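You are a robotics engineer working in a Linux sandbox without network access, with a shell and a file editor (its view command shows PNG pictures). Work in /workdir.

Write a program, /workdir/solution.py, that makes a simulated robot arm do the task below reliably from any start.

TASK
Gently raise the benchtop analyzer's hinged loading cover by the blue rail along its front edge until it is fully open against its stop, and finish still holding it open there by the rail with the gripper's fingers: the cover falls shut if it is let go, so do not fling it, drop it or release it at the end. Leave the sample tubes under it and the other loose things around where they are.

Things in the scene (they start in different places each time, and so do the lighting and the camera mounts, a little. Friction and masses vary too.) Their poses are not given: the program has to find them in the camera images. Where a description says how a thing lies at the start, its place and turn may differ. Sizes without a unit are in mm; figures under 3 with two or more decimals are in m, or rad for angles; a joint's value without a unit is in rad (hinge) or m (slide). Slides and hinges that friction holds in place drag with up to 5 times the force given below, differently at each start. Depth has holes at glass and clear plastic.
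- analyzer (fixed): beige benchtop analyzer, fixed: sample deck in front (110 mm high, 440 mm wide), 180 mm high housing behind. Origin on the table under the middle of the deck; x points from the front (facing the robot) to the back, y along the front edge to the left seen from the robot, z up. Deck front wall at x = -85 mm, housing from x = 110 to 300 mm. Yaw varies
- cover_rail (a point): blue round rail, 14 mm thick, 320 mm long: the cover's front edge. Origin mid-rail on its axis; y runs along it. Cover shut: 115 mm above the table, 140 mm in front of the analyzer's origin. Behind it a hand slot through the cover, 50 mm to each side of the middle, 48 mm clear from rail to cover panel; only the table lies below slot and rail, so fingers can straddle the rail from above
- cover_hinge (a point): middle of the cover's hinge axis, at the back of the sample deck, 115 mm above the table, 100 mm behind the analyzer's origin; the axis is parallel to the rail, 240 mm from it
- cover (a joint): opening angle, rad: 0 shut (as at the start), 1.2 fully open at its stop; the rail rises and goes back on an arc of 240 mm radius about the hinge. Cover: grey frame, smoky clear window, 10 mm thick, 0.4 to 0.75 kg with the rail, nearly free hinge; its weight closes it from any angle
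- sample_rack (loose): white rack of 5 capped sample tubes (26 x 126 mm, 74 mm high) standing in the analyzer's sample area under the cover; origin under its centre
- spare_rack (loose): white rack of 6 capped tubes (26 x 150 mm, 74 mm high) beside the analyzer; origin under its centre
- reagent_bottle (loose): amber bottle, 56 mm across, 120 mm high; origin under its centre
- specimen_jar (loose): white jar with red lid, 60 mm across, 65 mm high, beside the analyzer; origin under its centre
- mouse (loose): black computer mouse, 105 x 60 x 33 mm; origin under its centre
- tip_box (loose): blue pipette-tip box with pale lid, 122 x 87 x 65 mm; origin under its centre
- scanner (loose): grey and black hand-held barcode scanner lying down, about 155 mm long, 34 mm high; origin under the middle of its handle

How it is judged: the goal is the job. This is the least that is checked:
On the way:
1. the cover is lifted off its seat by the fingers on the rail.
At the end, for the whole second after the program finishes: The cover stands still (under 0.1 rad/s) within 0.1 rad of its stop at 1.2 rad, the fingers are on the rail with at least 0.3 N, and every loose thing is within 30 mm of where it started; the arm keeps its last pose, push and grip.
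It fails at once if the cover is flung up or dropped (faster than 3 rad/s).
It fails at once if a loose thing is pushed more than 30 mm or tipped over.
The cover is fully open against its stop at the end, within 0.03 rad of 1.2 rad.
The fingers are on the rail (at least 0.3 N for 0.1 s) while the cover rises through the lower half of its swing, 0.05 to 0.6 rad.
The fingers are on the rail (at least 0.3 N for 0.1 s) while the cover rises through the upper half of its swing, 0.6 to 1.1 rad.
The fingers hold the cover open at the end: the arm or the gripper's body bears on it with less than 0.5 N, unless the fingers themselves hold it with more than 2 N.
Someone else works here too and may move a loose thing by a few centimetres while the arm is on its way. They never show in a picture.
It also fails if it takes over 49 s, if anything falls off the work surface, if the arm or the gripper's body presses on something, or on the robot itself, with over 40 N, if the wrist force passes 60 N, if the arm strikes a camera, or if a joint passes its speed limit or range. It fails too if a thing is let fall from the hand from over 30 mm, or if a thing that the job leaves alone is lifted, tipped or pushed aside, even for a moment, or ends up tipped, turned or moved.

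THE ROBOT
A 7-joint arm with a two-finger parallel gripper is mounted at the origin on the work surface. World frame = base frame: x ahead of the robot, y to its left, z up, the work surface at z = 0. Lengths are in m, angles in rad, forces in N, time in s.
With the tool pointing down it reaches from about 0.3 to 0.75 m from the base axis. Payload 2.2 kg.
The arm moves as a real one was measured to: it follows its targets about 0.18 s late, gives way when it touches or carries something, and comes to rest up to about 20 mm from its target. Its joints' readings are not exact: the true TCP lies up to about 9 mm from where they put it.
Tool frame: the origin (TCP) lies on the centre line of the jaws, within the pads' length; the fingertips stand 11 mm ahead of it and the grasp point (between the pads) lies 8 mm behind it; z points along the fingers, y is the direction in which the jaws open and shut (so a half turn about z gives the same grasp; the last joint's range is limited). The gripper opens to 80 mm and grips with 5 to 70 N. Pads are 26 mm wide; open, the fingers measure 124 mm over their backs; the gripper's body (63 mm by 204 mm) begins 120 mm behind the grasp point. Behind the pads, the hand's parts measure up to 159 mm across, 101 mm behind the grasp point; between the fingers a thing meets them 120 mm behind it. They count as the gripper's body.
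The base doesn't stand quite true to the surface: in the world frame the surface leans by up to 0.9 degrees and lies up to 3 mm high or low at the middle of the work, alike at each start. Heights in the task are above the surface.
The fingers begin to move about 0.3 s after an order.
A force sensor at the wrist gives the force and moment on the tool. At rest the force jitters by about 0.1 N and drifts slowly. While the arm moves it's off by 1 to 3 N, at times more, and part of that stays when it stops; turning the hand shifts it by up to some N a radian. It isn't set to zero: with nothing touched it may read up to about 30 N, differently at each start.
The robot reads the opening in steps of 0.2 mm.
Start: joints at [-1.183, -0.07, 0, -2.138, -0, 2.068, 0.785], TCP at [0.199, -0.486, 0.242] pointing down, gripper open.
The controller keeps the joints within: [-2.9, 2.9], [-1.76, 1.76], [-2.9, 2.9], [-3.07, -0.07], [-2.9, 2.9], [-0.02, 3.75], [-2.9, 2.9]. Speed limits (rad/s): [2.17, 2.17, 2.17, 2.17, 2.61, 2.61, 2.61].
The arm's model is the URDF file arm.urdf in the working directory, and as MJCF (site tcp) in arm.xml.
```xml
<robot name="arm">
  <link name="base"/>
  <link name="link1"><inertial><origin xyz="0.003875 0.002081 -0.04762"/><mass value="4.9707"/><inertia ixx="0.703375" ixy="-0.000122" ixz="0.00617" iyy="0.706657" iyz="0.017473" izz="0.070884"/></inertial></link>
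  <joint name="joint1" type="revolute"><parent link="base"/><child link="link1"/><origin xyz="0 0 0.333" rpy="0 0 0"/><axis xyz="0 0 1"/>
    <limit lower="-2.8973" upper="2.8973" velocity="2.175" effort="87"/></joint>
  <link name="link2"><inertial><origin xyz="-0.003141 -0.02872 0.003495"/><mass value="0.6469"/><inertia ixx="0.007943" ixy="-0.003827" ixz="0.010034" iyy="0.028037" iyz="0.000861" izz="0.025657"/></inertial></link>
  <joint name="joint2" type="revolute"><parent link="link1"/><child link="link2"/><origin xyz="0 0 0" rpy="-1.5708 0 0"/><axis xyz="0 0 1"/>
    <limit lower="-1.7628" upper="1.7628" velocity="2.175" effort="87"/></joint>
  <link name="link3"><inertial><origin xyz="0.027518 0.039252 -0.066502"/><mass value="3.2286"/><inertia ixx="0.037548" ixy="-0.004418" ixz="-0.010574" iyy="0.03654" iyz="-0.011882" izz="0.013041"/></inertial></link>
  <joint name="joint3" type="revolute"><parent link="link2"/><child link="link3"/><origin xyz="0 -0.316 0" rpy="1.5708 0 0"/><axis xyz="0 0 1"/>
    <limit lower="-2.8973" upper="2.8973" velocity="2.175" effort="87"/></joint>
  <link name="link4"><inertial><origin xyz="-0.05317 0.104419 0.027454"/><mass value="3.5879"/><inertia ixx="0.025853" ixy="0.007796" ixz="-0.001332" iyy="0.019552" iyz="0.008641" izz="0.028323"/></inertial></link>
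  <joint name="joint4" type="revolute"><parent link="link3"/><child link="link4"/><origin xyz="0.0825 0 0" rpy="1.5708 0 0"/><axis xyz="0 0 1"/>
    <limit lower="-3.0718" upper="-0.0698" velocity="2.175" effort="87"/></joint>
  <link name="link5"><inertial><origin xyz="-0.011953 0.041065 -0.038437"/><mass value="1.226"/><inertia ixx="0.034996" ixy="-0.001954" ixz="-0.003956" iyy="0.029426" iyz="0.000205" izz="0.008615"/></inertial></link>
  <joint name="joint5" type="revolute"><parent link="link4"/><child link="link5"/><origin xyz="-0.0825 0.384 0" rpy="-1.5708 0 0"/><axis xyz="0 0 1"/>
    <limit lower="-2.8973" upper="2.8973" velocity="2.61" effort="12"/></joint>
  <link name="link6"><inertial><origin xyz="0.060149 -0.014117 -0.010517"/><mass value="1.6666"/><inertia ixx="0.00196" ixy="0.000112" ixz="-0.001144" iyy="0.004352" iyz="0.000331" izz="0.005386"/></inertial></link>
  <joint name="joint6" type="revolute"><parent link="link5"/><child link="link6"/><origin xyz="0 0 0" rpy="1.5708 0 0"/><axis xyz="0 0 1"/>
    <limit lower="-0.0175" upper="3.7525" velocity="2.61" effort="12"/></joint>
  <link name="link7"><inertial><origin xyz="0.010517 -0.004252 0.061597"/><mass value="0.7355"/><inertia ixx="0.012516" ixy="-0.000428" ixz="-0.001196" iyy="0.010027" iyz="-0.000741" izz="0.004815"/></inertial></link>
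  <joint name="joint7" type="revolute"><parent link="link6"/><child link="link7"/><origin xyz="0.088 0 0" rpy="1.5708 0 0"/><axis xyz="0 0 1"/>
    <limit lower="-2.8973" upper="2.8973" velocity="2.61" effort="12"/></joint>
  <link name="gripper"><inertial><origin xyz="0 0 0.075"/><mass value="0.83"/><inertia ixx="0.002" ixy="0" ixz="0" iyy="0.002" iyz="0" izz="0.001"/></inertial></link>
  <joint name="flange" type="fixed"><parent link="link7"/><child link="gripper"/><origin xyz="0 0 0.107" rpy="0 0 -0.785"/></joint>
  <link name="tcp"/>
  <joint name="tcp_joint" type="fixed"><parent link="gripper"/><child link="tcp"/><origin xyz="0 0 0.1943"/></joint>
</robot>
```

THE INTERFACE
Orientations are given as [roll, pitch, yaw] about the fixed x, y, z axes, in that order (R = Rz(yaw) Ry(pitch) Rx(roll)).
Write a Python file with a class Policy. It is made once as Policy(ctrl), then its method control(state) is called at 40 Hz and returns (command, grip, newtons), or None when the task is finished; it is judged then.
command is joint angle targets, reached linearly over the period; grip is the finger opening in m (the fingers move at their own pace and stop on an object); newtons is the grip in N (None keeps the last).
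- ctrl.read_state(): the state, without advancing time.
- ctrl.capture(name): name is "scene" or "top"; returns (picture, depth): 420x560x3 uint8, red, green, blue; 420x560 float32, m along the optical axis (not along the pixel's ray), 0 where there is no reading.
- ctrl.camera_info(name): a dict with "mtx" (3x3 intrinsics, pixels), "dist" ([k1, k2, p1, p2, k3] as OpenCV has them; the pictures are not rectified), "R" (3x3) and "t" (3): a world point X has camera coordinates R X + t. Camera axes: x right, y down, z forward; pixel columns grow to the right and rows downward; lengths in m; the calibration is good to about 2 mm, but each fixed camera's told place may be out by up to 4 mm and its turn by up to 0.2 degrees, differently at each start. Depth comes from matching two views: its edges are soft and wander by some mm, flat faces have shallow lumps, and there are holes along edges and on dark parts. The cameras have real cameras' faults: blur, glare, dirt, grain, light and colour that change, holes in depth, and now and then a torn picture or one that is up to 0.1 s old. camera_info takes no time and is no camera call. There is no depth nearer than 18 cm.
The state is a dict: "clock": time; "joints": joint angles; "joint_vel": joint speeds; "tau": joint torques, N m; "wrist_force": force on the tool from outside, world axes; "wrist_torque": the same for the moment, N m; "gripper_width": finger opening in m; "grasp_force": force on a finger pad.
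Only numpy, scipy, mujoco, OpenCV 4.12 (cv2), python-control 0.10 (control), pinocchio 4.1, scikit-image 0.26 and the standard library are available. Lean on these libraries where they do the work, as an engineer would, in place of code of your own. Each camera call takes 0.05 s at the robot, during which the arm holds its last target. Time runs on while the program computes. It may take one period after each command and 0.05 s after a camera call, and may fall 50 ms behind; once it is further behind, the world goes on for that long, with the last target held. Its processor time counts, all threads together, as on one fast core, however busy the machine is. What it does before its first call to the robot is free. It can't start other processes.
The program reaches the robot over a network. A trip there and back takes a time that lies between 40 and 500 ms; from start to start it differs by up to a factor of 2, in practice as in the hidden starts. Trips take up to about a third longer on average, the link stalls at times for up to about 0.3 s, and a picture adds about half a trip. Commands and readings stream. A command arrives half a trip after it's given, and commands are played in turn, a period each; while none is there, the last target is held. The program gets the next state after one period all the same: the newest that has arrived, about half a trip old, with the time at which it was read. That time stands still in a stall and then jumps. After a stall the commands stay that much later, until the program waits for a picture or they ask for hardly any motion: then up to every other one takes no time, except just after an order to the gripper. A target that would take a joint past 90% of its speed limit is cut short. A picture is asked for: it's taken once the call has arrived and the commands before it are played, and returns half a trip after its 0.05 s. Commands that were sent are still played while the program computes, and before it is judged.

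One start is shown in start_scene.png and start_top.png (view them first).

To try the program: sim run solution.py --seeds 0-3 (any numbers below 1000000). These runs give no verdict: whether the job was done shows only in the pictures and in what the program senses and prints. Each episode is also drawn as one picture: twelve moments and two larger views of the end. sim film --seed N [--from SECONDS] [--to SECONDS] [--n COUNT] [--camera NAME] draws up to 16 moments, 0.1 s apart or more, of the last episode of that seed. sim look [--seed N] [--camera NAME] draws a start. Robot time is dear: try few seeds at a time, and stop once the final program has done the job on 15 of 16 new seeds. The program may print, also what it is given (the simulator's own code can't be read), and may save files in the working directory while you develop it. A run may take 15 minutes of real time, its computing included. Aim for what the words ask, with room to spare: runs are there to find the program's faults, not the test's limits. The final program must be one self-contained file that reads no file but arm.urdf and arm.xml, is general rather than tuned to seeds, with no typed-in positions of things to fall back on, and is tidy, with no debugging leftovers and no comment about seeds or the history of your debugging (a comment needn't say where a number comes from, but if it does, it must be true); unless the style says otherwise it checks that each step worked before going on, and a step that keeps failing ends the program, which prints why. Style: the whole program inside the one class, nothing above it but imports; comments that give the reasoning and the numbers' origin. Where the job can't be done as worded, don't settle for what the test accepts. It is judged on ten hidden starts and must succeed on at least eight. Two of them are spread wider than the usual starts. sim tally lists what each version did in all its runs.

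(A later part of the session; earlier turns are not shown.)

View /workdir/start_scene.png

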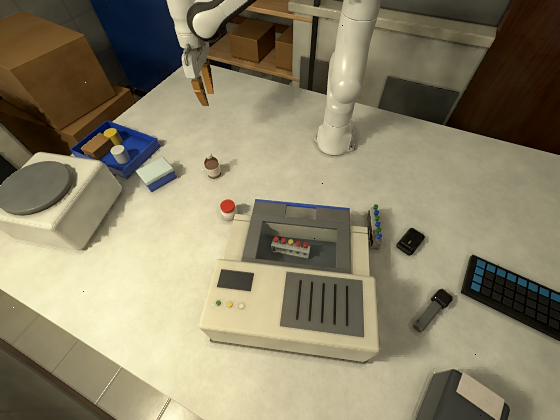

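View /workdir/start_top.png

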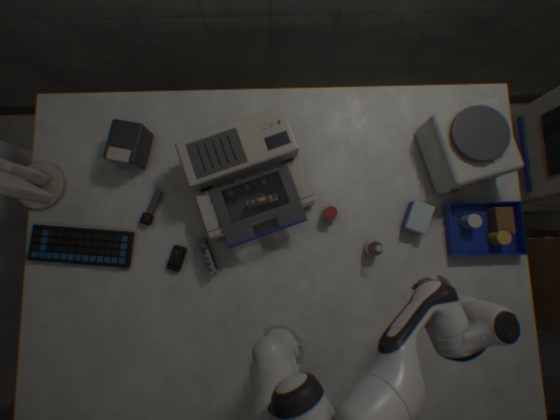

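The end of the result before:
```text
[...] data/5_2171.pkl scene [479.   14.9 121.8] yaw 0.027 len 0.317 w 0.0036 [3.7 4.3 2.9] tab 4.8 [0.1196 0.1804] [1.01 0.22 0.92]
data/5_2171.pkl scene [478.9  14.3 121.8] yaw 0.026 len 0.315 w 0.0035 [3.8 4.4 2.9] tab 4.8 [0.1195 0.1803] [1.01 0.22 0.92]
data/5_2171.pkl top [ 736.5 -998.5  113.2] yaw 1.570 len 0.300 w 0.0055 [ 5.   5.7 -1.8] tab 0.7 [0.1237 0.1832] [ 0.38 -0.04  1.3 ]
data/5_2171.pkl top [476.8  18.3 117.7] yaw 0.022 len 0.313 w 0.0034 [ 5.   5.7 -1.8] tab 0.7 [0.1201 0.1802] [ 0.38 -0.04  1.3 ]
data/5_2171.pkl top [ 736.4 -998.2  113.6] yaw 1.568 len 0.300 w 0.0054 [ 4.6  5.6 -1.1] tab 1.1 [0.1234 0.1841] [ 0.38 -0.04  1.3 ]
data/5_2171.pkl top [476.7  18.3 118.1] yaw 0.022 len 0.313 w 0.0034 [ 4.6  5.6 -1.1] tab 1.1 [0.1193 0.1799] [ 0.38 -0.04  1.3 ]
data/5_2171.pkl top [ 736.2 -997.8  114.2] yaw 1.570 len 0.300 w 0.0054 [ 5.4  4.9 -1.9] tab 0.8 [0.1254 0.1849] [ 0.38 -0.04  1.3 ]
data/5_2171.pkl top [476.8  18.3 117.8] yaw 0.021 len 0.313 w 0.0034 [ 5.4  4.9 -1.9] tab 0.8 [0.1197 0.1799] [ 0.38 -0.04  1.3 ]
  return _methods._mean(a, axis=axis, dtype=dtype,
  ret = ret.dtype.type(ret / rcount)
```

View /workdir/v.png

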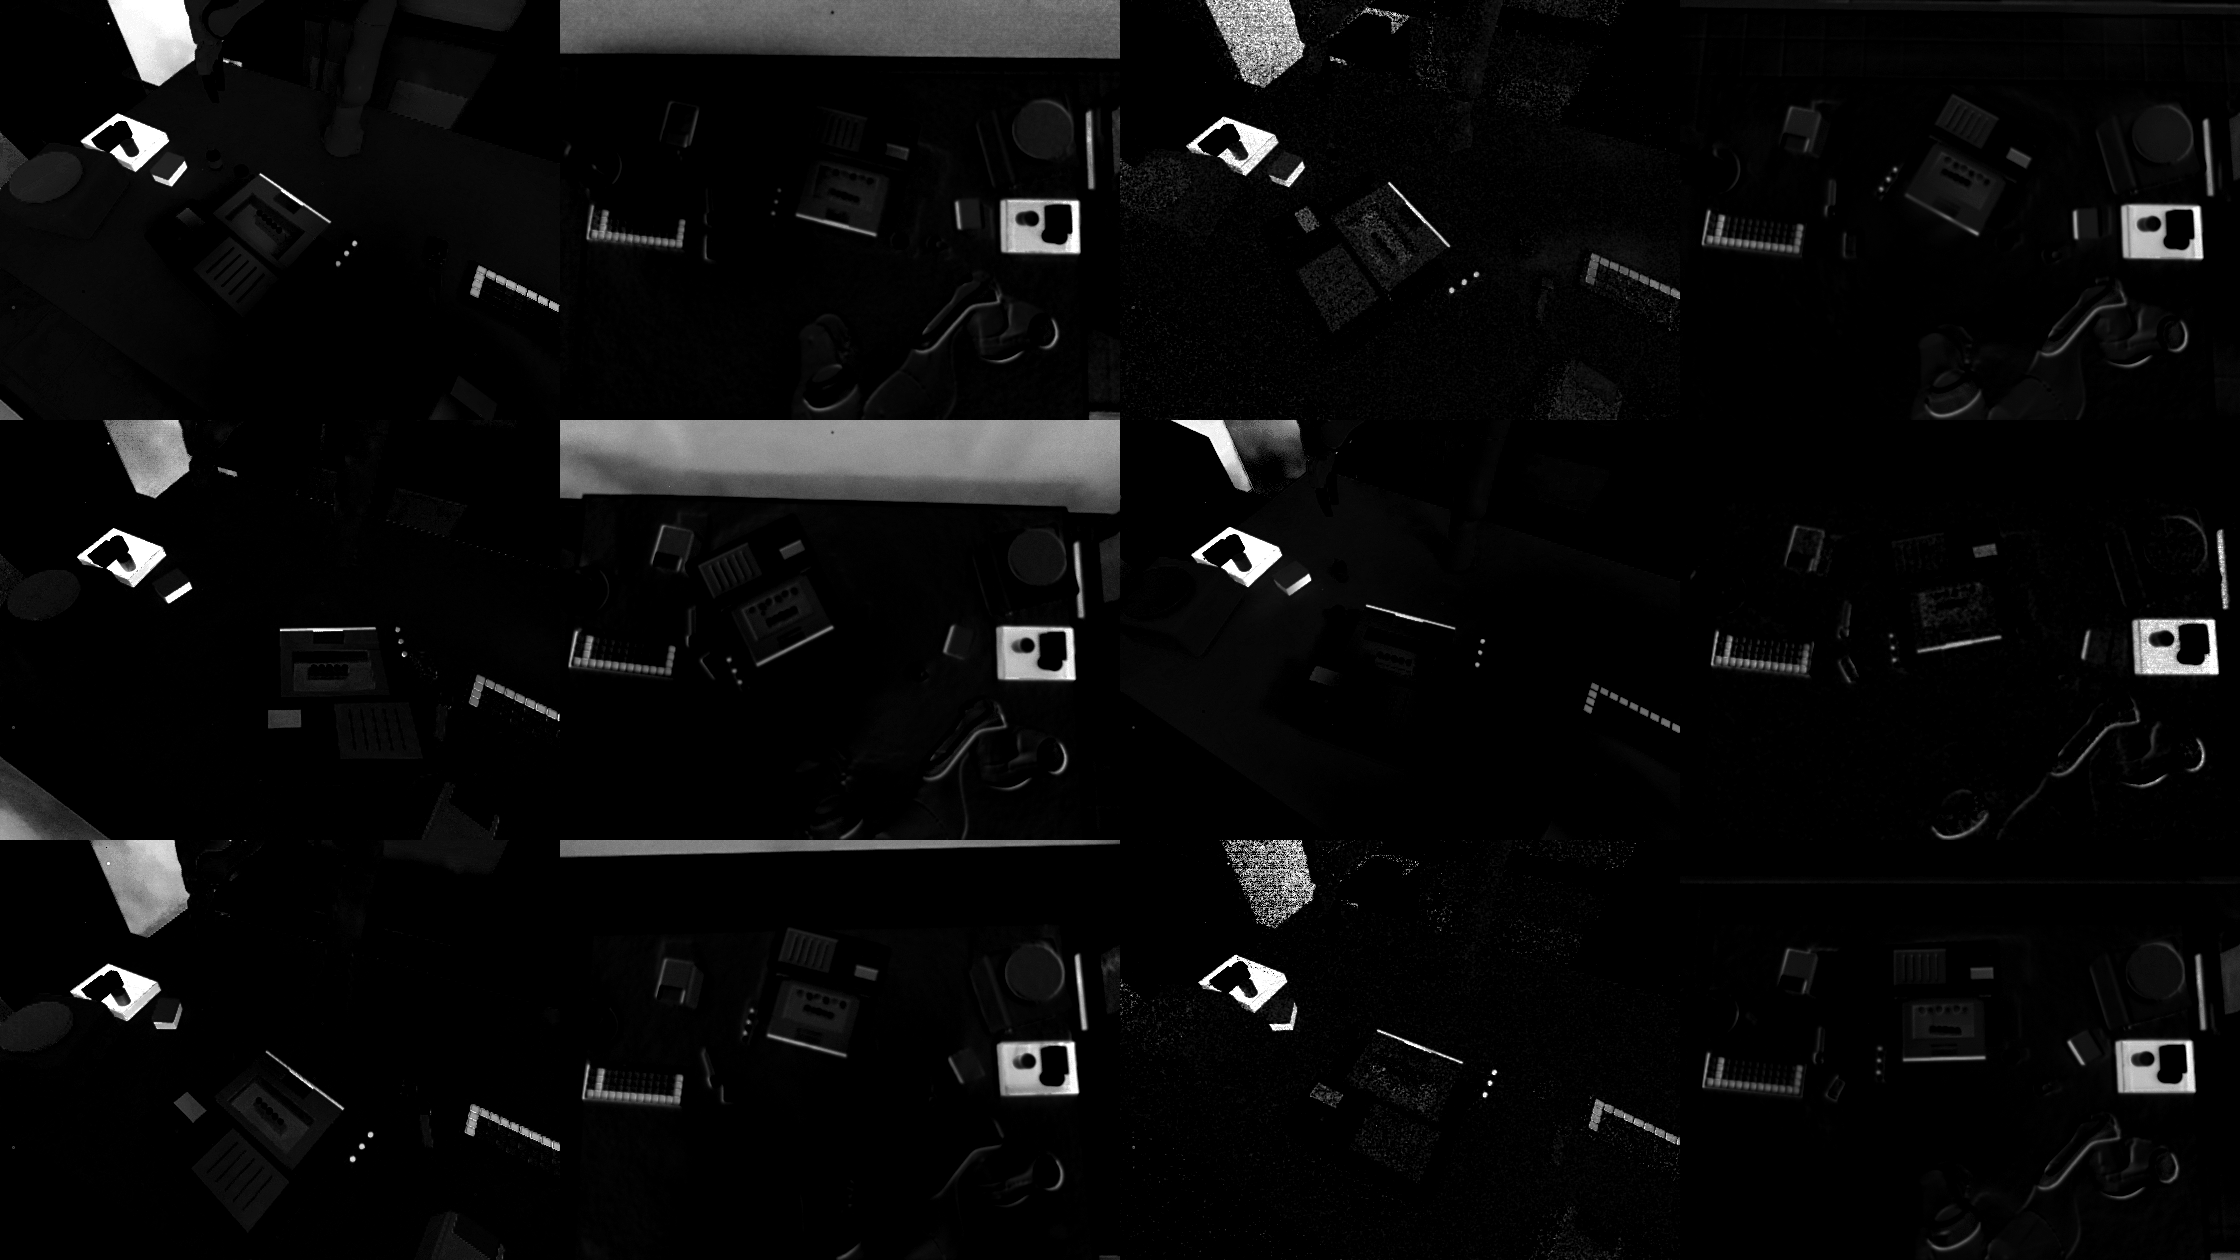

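```bash
cd /workdir; cat > solution.py <<'E'
import cv2
import mujoco
import numpy as np
from scipy import ndimage, optimize, special
from scipy.spatial.transform import Rotation


class Policy:
    class Failure(Exception):
        pass

    DT = 0.025
    RAIL_HEIGHT = 0.115
    RAIL_RADIUS = 0.007
    RAIL_LENGTH = 0.320
    RAIL_X = -0.140
    ARC_RADIUS = 0.240
    STOP_ANGLE = 1.2

    def __init__(self, ctrl):
        self.ctrl = ctrl
        self.model = mujoco.MjModel.from_xml_path("arm.xml")
        self.data = mujoco.MjData(self.model)
        self.rays = {}
        self.state = ctrl.read_state()
        self.q_goal = np.array(self.state["joints"])
        self.q_trim = np.zeros(7)
        self.opening, self.newtons = 0.08, 20.0
        self.steps = self.job()

    def control(self, state):
        self.state = state
        try:
            next(self.steps)
        except StopIteration:
            return None
        except self.Failure as why:
            print("Giving up:", why)
            return None
        return self.q_goal + self.q_trim, self.opening, self.newtons

    def fk(self, q):
        self.data.qpos[:] = q
        mujoco.mj_kinematics(self.model, self.data)
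        return self.data.site_xpos[0].copy(), self.data.site_xmat[0].reshape(3, 3).copy()

    def ik(self, position, rotation, q):
        q = q.copy()
        jac = np.zeros((6, 7))
        free = [0, 1, 3, 4, 5, 6]
        for _ in range(50):
            p, r = self.fk(q)
            error = np.r_[position - p, Rotation.from_matrix(rotation @ r.T).as_rotvec()]
            if np.linalg.norm(error) < 2e-5:
                return q
            mujoco.mj_comPos(self.model, self.data)
            mujoco.mj_jacSite(self.model, self.data, jac[:3], jac[3:], 0)
            step = np.linalg.lstsq(jac[:, free], error, rcond=1e-4)[0]
            q[free] += step * min(1.0, 0.3 / np.abs(step).max())
        raise self.Failure("out of reach")

    def look(self, name):
        info = self.ctrl.camera_info(name)
        picture, depth = self.ctrl.capture(name)
        if name not in self.rays:
            rows, cols = np.indices(depth.shape, np.float32)
            flat = cv2.undistortPoints(np.dstack([cols, rows]).reshape(-1, 1, 2), info["mtx"], info["dist"])
            self.rays[name] = np.dstack([flat.reshape(*depth.shape, 2), np.ones_like(depth)]) @ info["R"]
        points = self.rays[name] * depth[..., None] - info["R"].T @ info["t"]
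        return dict(info=info, picture=picture.astype(np.float32), points=points, valid=depth > 0)

    def fit_table(self, view):
        x, y, z = view["points"][::3, ::3].transpose(2, 0, 1)
        near = view["valid"][::3, ::3] & (abs(z) < 0.03) & (abs(x - 0.55) < 0.4) & (abs(y) < 0.55)
        if near.sum() < 500:
            return None
        basis, z = np.c_[x[near], y[near], np.ones(near.sum())], z[near]
        keep = np.ones(len(z), bool)
        for tolerance in (0.015, 0.008, 0.005, 0.005):
            plane = np.linalg.lstsq(basis[keep], z[keep], rcond=None)[0]
            keep = abs(basis @ plane - z) < tolerance
        view["white"] = np.median(view["picture"][::3, ::3][near], axis=0)
        return plane

    def find_analyzer(self, view, plane):
        cell, low, shape, half = 0.01, np.array([-0.1, -0.9]), (150, 180), 42
        points = view["points"][view["valid"]]
        index = np.round((points[:, :2] - low) / cell).astype(int)
        inside = ((index >= 0) & (index < shape)).all(axis=1)
        height = points[:, 2] - points[:, :2] @ plane[:2] - plane[2]
        seen = np.zeros((*shape, 3), np.float32)
        for layer, level in enumerate((0.0, 0.115, 0.180)):
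            i, j = index[inside & (abs(height - level) < 0.015)].T
            seen[i, j, layer] = 1
        gx, gy = (np.indices((2 * half + 1,) * 2) - half) * cell
        best = (-np.inf,)
        for yaw in np.arange(-1.2, 1.21, 0.06):
            x = gx * np.cos(yaw) + gy * np.sin(yaw)
            y = gy * np.cos(yaw) - gx * np.sin(yaw)
            housing = (x > 0.11) & (x < 0.30) & (abs(y) < 0.22)
            deck = (x <= 0.11) & (((x > -0.085) & (abs(y) < 0.22)) | ((x > -0.147) & (abs(y) < 0.16)))
            body = (housing | deck).astype(np.float32)
            template = np.dstack([-body, 2 * deck - body, 2 * housing - body]).astype(np.float32)
            score = cv2.matchTemplate(seen, template, cv2.TM_CCORR) / body.sum()
            i, j = np.unravel_index(score.argmax(), score.shape)
            if score[i, j] > best[0]:
                best = (score[i, j], low + (np.array([i, j]) + half) * cell, yaw)
        return best

    def sample(self, view, image, points):
        info = view["info"]
        pixels = cv2.projectPoints(points.reshape(-1, 3), cv2.Rodrigues(info["R"])[0], info["t"], info["mtx"], info["dist"])[0]
        return ndimage.map_coordinates(image, pixels[:, 0, ::-1].T, order=1).reshape(points.shape[:-1])

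    def blueness(self, view):
        r, g, b = (view["picture"] / view["white"]).transpose(2, 0, 1)
        return (b - (r + g) / 2) / ((r + g + b) / 3 + 0.2)

    def find_rail(self, name):
        view = self.look(name)
        plane = self.fit_table(view)
        if plane is None:
            return None
        score, origin, yaw = self.find_analyzer(view, plane)
        back, left = np.array([np.cos(yaw), np.sin(yaw)]), np.array([-np.sin(yaw), np.cos(yaw)])
        guess = origin + self.RAIL_X * back
        u, v = np.meshgrid(np.arange(-0.04, 0.041, 0.002), np.arange(-0.2, 0.201, 0.004), indexing="ij")
        xy = guess + u[..., None] * back + v[..., None] * left
        blue = self.sample(view, self.blueness(view), np.dstack([xy, xy @ plane[:2] + plane[2] + self.RAIL_HEIGHT]))

        def misfit(p):
            du, dv, slope, contrast, width, floor = p
            bar = np.exp(-0.5 * ((u - du + slope * (v - dv)) / width) ** 2)
            bar *= special.expit((self.RAIL_LENGTH / 2 - abs(v - dv)) / 0.002)
            return (floor + contrast * bar - blue).ravel()

        start = [u[blue.mean(axis=1).argmax(), 0], 0, 0, 0.5, 0.006, 0]
        fit = optimize.least_squares(misfit, start, x_scale=[0.005, 0.005, 0.03, 0.3, 0.003, 0.1], max_nfev=25)
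        du, dv, slope, contrast, width, _ = fit.x
        explained = 1 - np.mean(fit.fun ** 2) / blue.var()
        xy = guess + du * back + dv * left
        rail = np.r_[xy, xy @ plane[:2] + plane[2] + self.RAIL_HEIGHT]
        print(name, "score %.2f" % score, np.round(fit.x, 4), "expl %.2f" % explained, rail.round(4), round(yaw + slope, 4))
        return dict(rail=rail, yaw=yaw + np.arctan(slope), plane=plane)

    def wait(self, seconds):
        for _ in range(round(seconds / self.DT)):
            yield

    def ramp(self, seconds):
        t = np.linspace(0, 1, max(2, round(seconds / self.DT)) + 1)[1:]
        return t ** 3 * (10 - 15 * t + 6 * t * t)

    def job(self):
        import pickle,os
        a = self.find_rail("scene"); b = self.find_rail("top")
        rail = (a["rail"]+b["rail"])/2; yaw=(a["yaw"]+b["yaw"])/2
        back = np.array([np.cos(yaw), np.sin(yaw), 0]); up=np.array([0,0,1.])
        R = np.c_[np.cross(back,-up), back, -up]
        q0=self.q_goal.copy()
        seed=q0.copy(); seed[0]=0; seed[6]=-.785
        q1=self.ik(rail+up*.13,R,seed)
        self.opening=.04
        for s in self.ramp(3):
            self.q_goal=q0+s*(q1-q0); yield
        yield from self.wait(1)
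        shots=[]
        for h0,h1 in ((.13,.13),(.13,.05)):
            for s in self.ramp(1.5 if h0!=h1 else .1):
                self.q_goal=self.ik(rail+up*(h0+s*(h1-h0)),R,self.q_goal); yield
            yield from self.wait(.5)
            for i in range(100):
                self.q_trim+=1.5*self.DT*(self.q_goal-self.state['joints']); yield
            yield from self.wait(.5)
            shots.append((self.state,[self.ctrl.capture('scene') for i in range(2)],self.ctrl.capture('top')))
        self.shots=dict(shots=shots,a=a,b=b,R=R,info=self.ctrl.camera_info('scene'))
E
cat > mkdev.sh <<'E'
#!/bin/bash
# solution.py plus a recorder of states, commands and pictures
cat ${1:-solution.py} > dev.py
cat >> dev.py <<'F'

import pickle, os
_P = Policy
class _C:
    def __init__(s, c): s.c=c; s.pics=[]; s.n=0
    def read_state(s): return s.c.read_state()
    def camera_info(s, n): return s.c.camera_info(n)
    def capture(s, n):
        r=s.c.capture(n); s.pics.append((n,s.n,r)); return r
class Policy(_P):
    def __init__(s, ctrl):
        s.log=[]; super().__init__(_C(ctrl))
    def control(s, st):
        r=super().control(st)
        s.log.append((st,r,s.q_goal.copy())); s.ctrl.n=len(s.log)
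        if r is None:
            info={n:s.ctrl.camera_info(n) for n in ('scene','top')}
            name='/workdir/logs/%06d.pkl'%int(abs(info['scene']['t'][0])*1e6)
            keep={k:v for k,v in s.__dict__.items() if isinstance(v,(np.ndarray,float)) or k=='shots'}
            pickle.dump(dict(log=s.log,pics=s.ctrl.pics,info=info,**keep),open(name,'wb')); print(name)
        return r
F
E
chmod +x mkdev.sh; mkdir -p logs; cat > off.py <<'E'
import pickle,glob,time,numpy as np
from solution import Policy
class C:
    def __init__(s,d): s.d=d
    def read_state(s): return s.d['st']
    def camera_info(s,n): return s.d[n+'_info']
    def capture(s,n): return s.d[n][0]
for f in sorted(glob.glob('data/*')):
    p=Policy(C(pickle.load(open(f,'rb'))))
    for n in ('scene','top'):
        t=time.process_time(); p.find_rail(n); print('   ',time.process_time()-t)
E
OMP_NUM_THREADS=1 python off.py; python -c "import matplotlib; print('mpl')"
```

```text
scene score 0.78 [0.0063 0.0044 0.0076 0.6909 0.0047 0.0239] expl 0.86 [ 0.4412 -0.0239  0.1156] -0.2324
    2.5152354800000003
top score 0.75 [-0.0029  0.0012  0.0054  0.4307  0.0061  0.0046] expl 0.92 [ 0.4415 -0.0249  0.1138] -0.2346
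    1.5671221189999995
scene score 0.78 [-0.0025  0.0068 -0.0074  0.7407  0.0043  0.008 ] expl 0.91 [0.4967 0.0319 0.1177] -0.4874
    2.037380474
top score 0.74 [ 0.0022 -0.0012 -0.0095  0.2112  0.0062  0.0208] expl 0.77 [0.4973 0.0326 0.1183] -0.4895
    0.915465084
scene score 0.79 [ 7.800e-03 -3.000e-04  6.400e-03  6.677e-01  4.600e-03  5.400e-03] expl 0.90 [0.4629 0.1187 0.116 ] 0.4864
    1.8999445240000004
top score 0.74 [ 0.0009 -0.003   0.0065  0.4133  0.0058 -0.0112] expl 0.96 [0.458  0.1231 0.1129] 0.4865
    0.8692226610000002
scene score 0.78 [ 0.0053 -0.0039 -0.0011  0.6008  0.0046 -0.001 ] expl 0.86 [ 0.4482 -0.0079  0.1176] 0.1789
    1.8749735699999999
top score 0.73 [ 0.001  -0.0026 -0.0036  0.4845  0.006  -0.0007] expl 0.95 [ 0.4538 -0.0074  0.1191] 0.1764
    1.254328387000001
scene score 0.79 [-1.000e-04 -1.300e-03  2.220e-02  5.226e-01  4.300e-03  4.200e-03] expl 0.87 [0.5558 0.0802 0.1193] -0.2778
    2.062171899000001
top score 0.73 [-0.0034  0.0012  0.0151  0.4126  0.0057  0.0151] expl 0.96 [0.5534 0.0835 0.1164] -0.2849
    0.9748837290000019
scene score 0.79 [ 0.0076 -0.0062  0.0271  0.7334  0.0045  0.0026] expl 0.89 [0.4776 0.0138 0.1199] 0.0271
    2.0620722889999996
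top score 0.74 [-0.003  -0.0027  0.0209  0.4357  0.0056  0.0061] expl 0.97 [0.477  0.0173 0.1158] 0.0209
    0.9510944059999993
mpl
```

```bash
cd /workdir; OMP_NUM_THREADS=1 python -m cProfile -s tottime off.py | grep -A14 tottime; ./mkdev.sh; sim run dev.py --seeds 0-2
```

```text
   ncalls  tottime  percall  cumtime  percall filename:lineno(function)
      492    9.463    0.019    9.463    0.019 {matchTemplate}
       12    4.537    0.378    5.038    0.420 solution.py:62(look)
       12    0.445    0.037   10.373    0.864 solution.py:85(find_analyzer)
       36    0.343    0.010    0.343    0.010 {method 'round' of 'numpy.ndarray' objects}
       12    0.319    0.027    0.319    0.027 {undistortPoints}
      528    0.188    0.000    0.196    0.000 _shape_base_impl.py:676(dstack)
      644    0.071    0.000    0.073    0.000 solution.py:131(misfit)
     1352    0.063    0.000    0.063    0.000 {method 'reduce' of 'numpy.ufunc' objects}
   100/97    0.059    0.001    0.064    0.001 {built-in method _imp.create_dynamic}
      511    0.058    0.000    0.058    0.000 {built-in method marshal.loads}
   100/81    0.051    0.001    0.095    0.001 {built-in method _imp.exec_dynamic}
       12    0.038    0.003    0.038    0.003 solution.py:115(blueness)
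       80    0.024    0.000    0.030    0.000 _decomp_svd.py:16(svd)
     2084    0.021    0.000    0.021    0.000 {method 'astype' of 'numpy.ndarray' objects}
seed 0: ran (18.42 s, 2.89 s of it while the program computed)
  peaks (forces smoothed over 0.04 s; joint_speed as a share of its limit): {'wrist_N': 0.67, 'joint_speed': 0.36}
  printed:
    scene score 0.78 [-0.0025  0.0068 -0.0074  0.7407  0.0043  0.008 ] expl 0.91 [0.4967 0.0319 0.1177] -0.4874
    top score 0.74 [ 0.0023 -0.0011 -0.0095  0.2114  0.0062  0.0207] expl 0.77 [0.4973 0.0326 0.118 ] -0.4895
    /workdir/logs/234755.pkl
seed 1: ran (16.99 s, 1.76 s of it while the program computed)
  peaks (forces smoothed over 0.04 s; joint_speed as a share of its limit): {'wrist_N': 0.8, 'joint_speed': 0.42}
  printed:
    scene score 0.79 [ 7.800e-03 -3.000e-04  6.400e-03  6.677e-01  4.600e-03  5.400e-03] expl 0.90 [0.4629 0.1187 0.116 ] 0.4864
    top score 0.74 [ 0.0008 -0.003   0.0066  0.4134  0.0058 -0.0113] expl 0.96 [0.458  0.123  0.1132] 0.4866
    /workdir/logs/266142.pkl
seed 2: ran (18.51 s, 2.38 s of it while the program computed)
  peaks (forces smoothed over 0.04 s; joint_speed as a share of its limit): {'wrist_N': 0.73, 'joint_speed': 0.42}
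  printed:
    scene score 0.78 [ 0.0053 -0.0039 -0.0011  0.6008  0.0046 -0.001 ] expl 0.86 [ 0.4482 -0.0079  0.1176] 0.1789
    top score 0.73 [ 0.0011 -0.0033 -0.0028  0.4925  0.0059 -0.0104] expl 0.95 [ 0.4539 -0.0081  0.1192] 0.1772
    /workdir/logs/246628.pkl
seed 0 drawn, picture: /workdir/pics/film_9_0.png
seed 1 drawn, picture: /workdir/pics/film_9_1.png
seed 2 drawn, picture: /workdir/pics/film_9_2.png
3 run
```

```bash
cd /workdir; cat > plot.py <<'E'
import pickle,glob,sys,numpy as np,matplotlib; matplotlib.use('Agg'); import matplotlib.pyplot as plt, mujoco, os
m=mujoco.MjModel.from_xml_path('arm.xml'); dd=mujoco.MjData(m)
def fk(q):
    dd.qpos[:]=q; mujoco.mj_kinematics(m,dd); return dd.site_xpos[0].copy()
fs=sys.argv[1:]
fig,ax=plt.subplots(4,len(fs),figsize=(7*len(fs),13),squeeze=False)
for k,f in enumerate(fs):
    d=pickle.load(open(f,'rb')); L=d['log'][:-1]
    t=np.array([l[0]['clock'] for l in L]); q=np.array([l[0]['joints'] for l in L]); g=np.array([l[2] for l in L]); c=np.array([l[1][0] for l in L])
    P=np.array([fk(x) for x in q]); G=np.array([fk(x) for x in g]); Cm=np.array([fk(x) for x in c])
    ax[0,k].plot(t,(P-G)*1e3); ax[0,k].set_prop_cycle(None); ax[0,k].plot(t,(Cm-G)*1e3,':'); ax[0,k].set_ylim(-25,25)
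    ax[1,k].plot(t,q-g); ax[1,k].set_ylim(-.04,.04); ax[1,k].legend(range(1,8))
    F=np.array([l[0]['wrist_force'] for l in L]); ax[2,k].plot(t,F-F[0])
    ax[3,k].plot(t,[l[0]['gripper_width']*1e3 for l in L],t,[l[0]['grasp_force'] for l in L],t,P[:,2]*200)
    for a in ax[:,k]: a.grid()
plt.tight_layout(); plt.savefig('p.png',dpi=85)
E
python plot.py logs/*; cat > v2.py <<'E'
import pickle,glob,cv2,numpy as np
rows=[]
for f in sorted(glob.glob('logs/*')):
    d=pickle.load(open(f,'rb'))['shots']; I=d['info']; r=[]
    for st,sc,tp in d['shots']:
        im,dep=sc[0]
        p=I['mtx']@(I['R']@(d['a']['rail']+[0,0,.12])+I['t']); u,v=(p[:2]/p[2]).astype(int)
        r.append(cv2.resize(im[v-45:v+45,u-35:u+35,::-1],None,fx=7,fy=7,interpolation=cv2.INTER_NEAREST))
        z=cv2.applyColorMap(np.clip((dep-p[2]+.12)/.3*255,0,255).astype(np.uint8),cv2.COLORMAP_TURBO); z[dep==0]=0
        r.append(cv2.resize(z[v-45:v+45,u-35:u+35],None,fx=7,fy=7,interpolation=cv2.INTER_NEAREST))
    rows.append(np.hstack(r))
cv2.imwrite('v.png',np.vstack(rows))
E
python v2.py
```

View /workdir/p.png

View /workdir/v.png

View /workdir/pics/film_9_0.png

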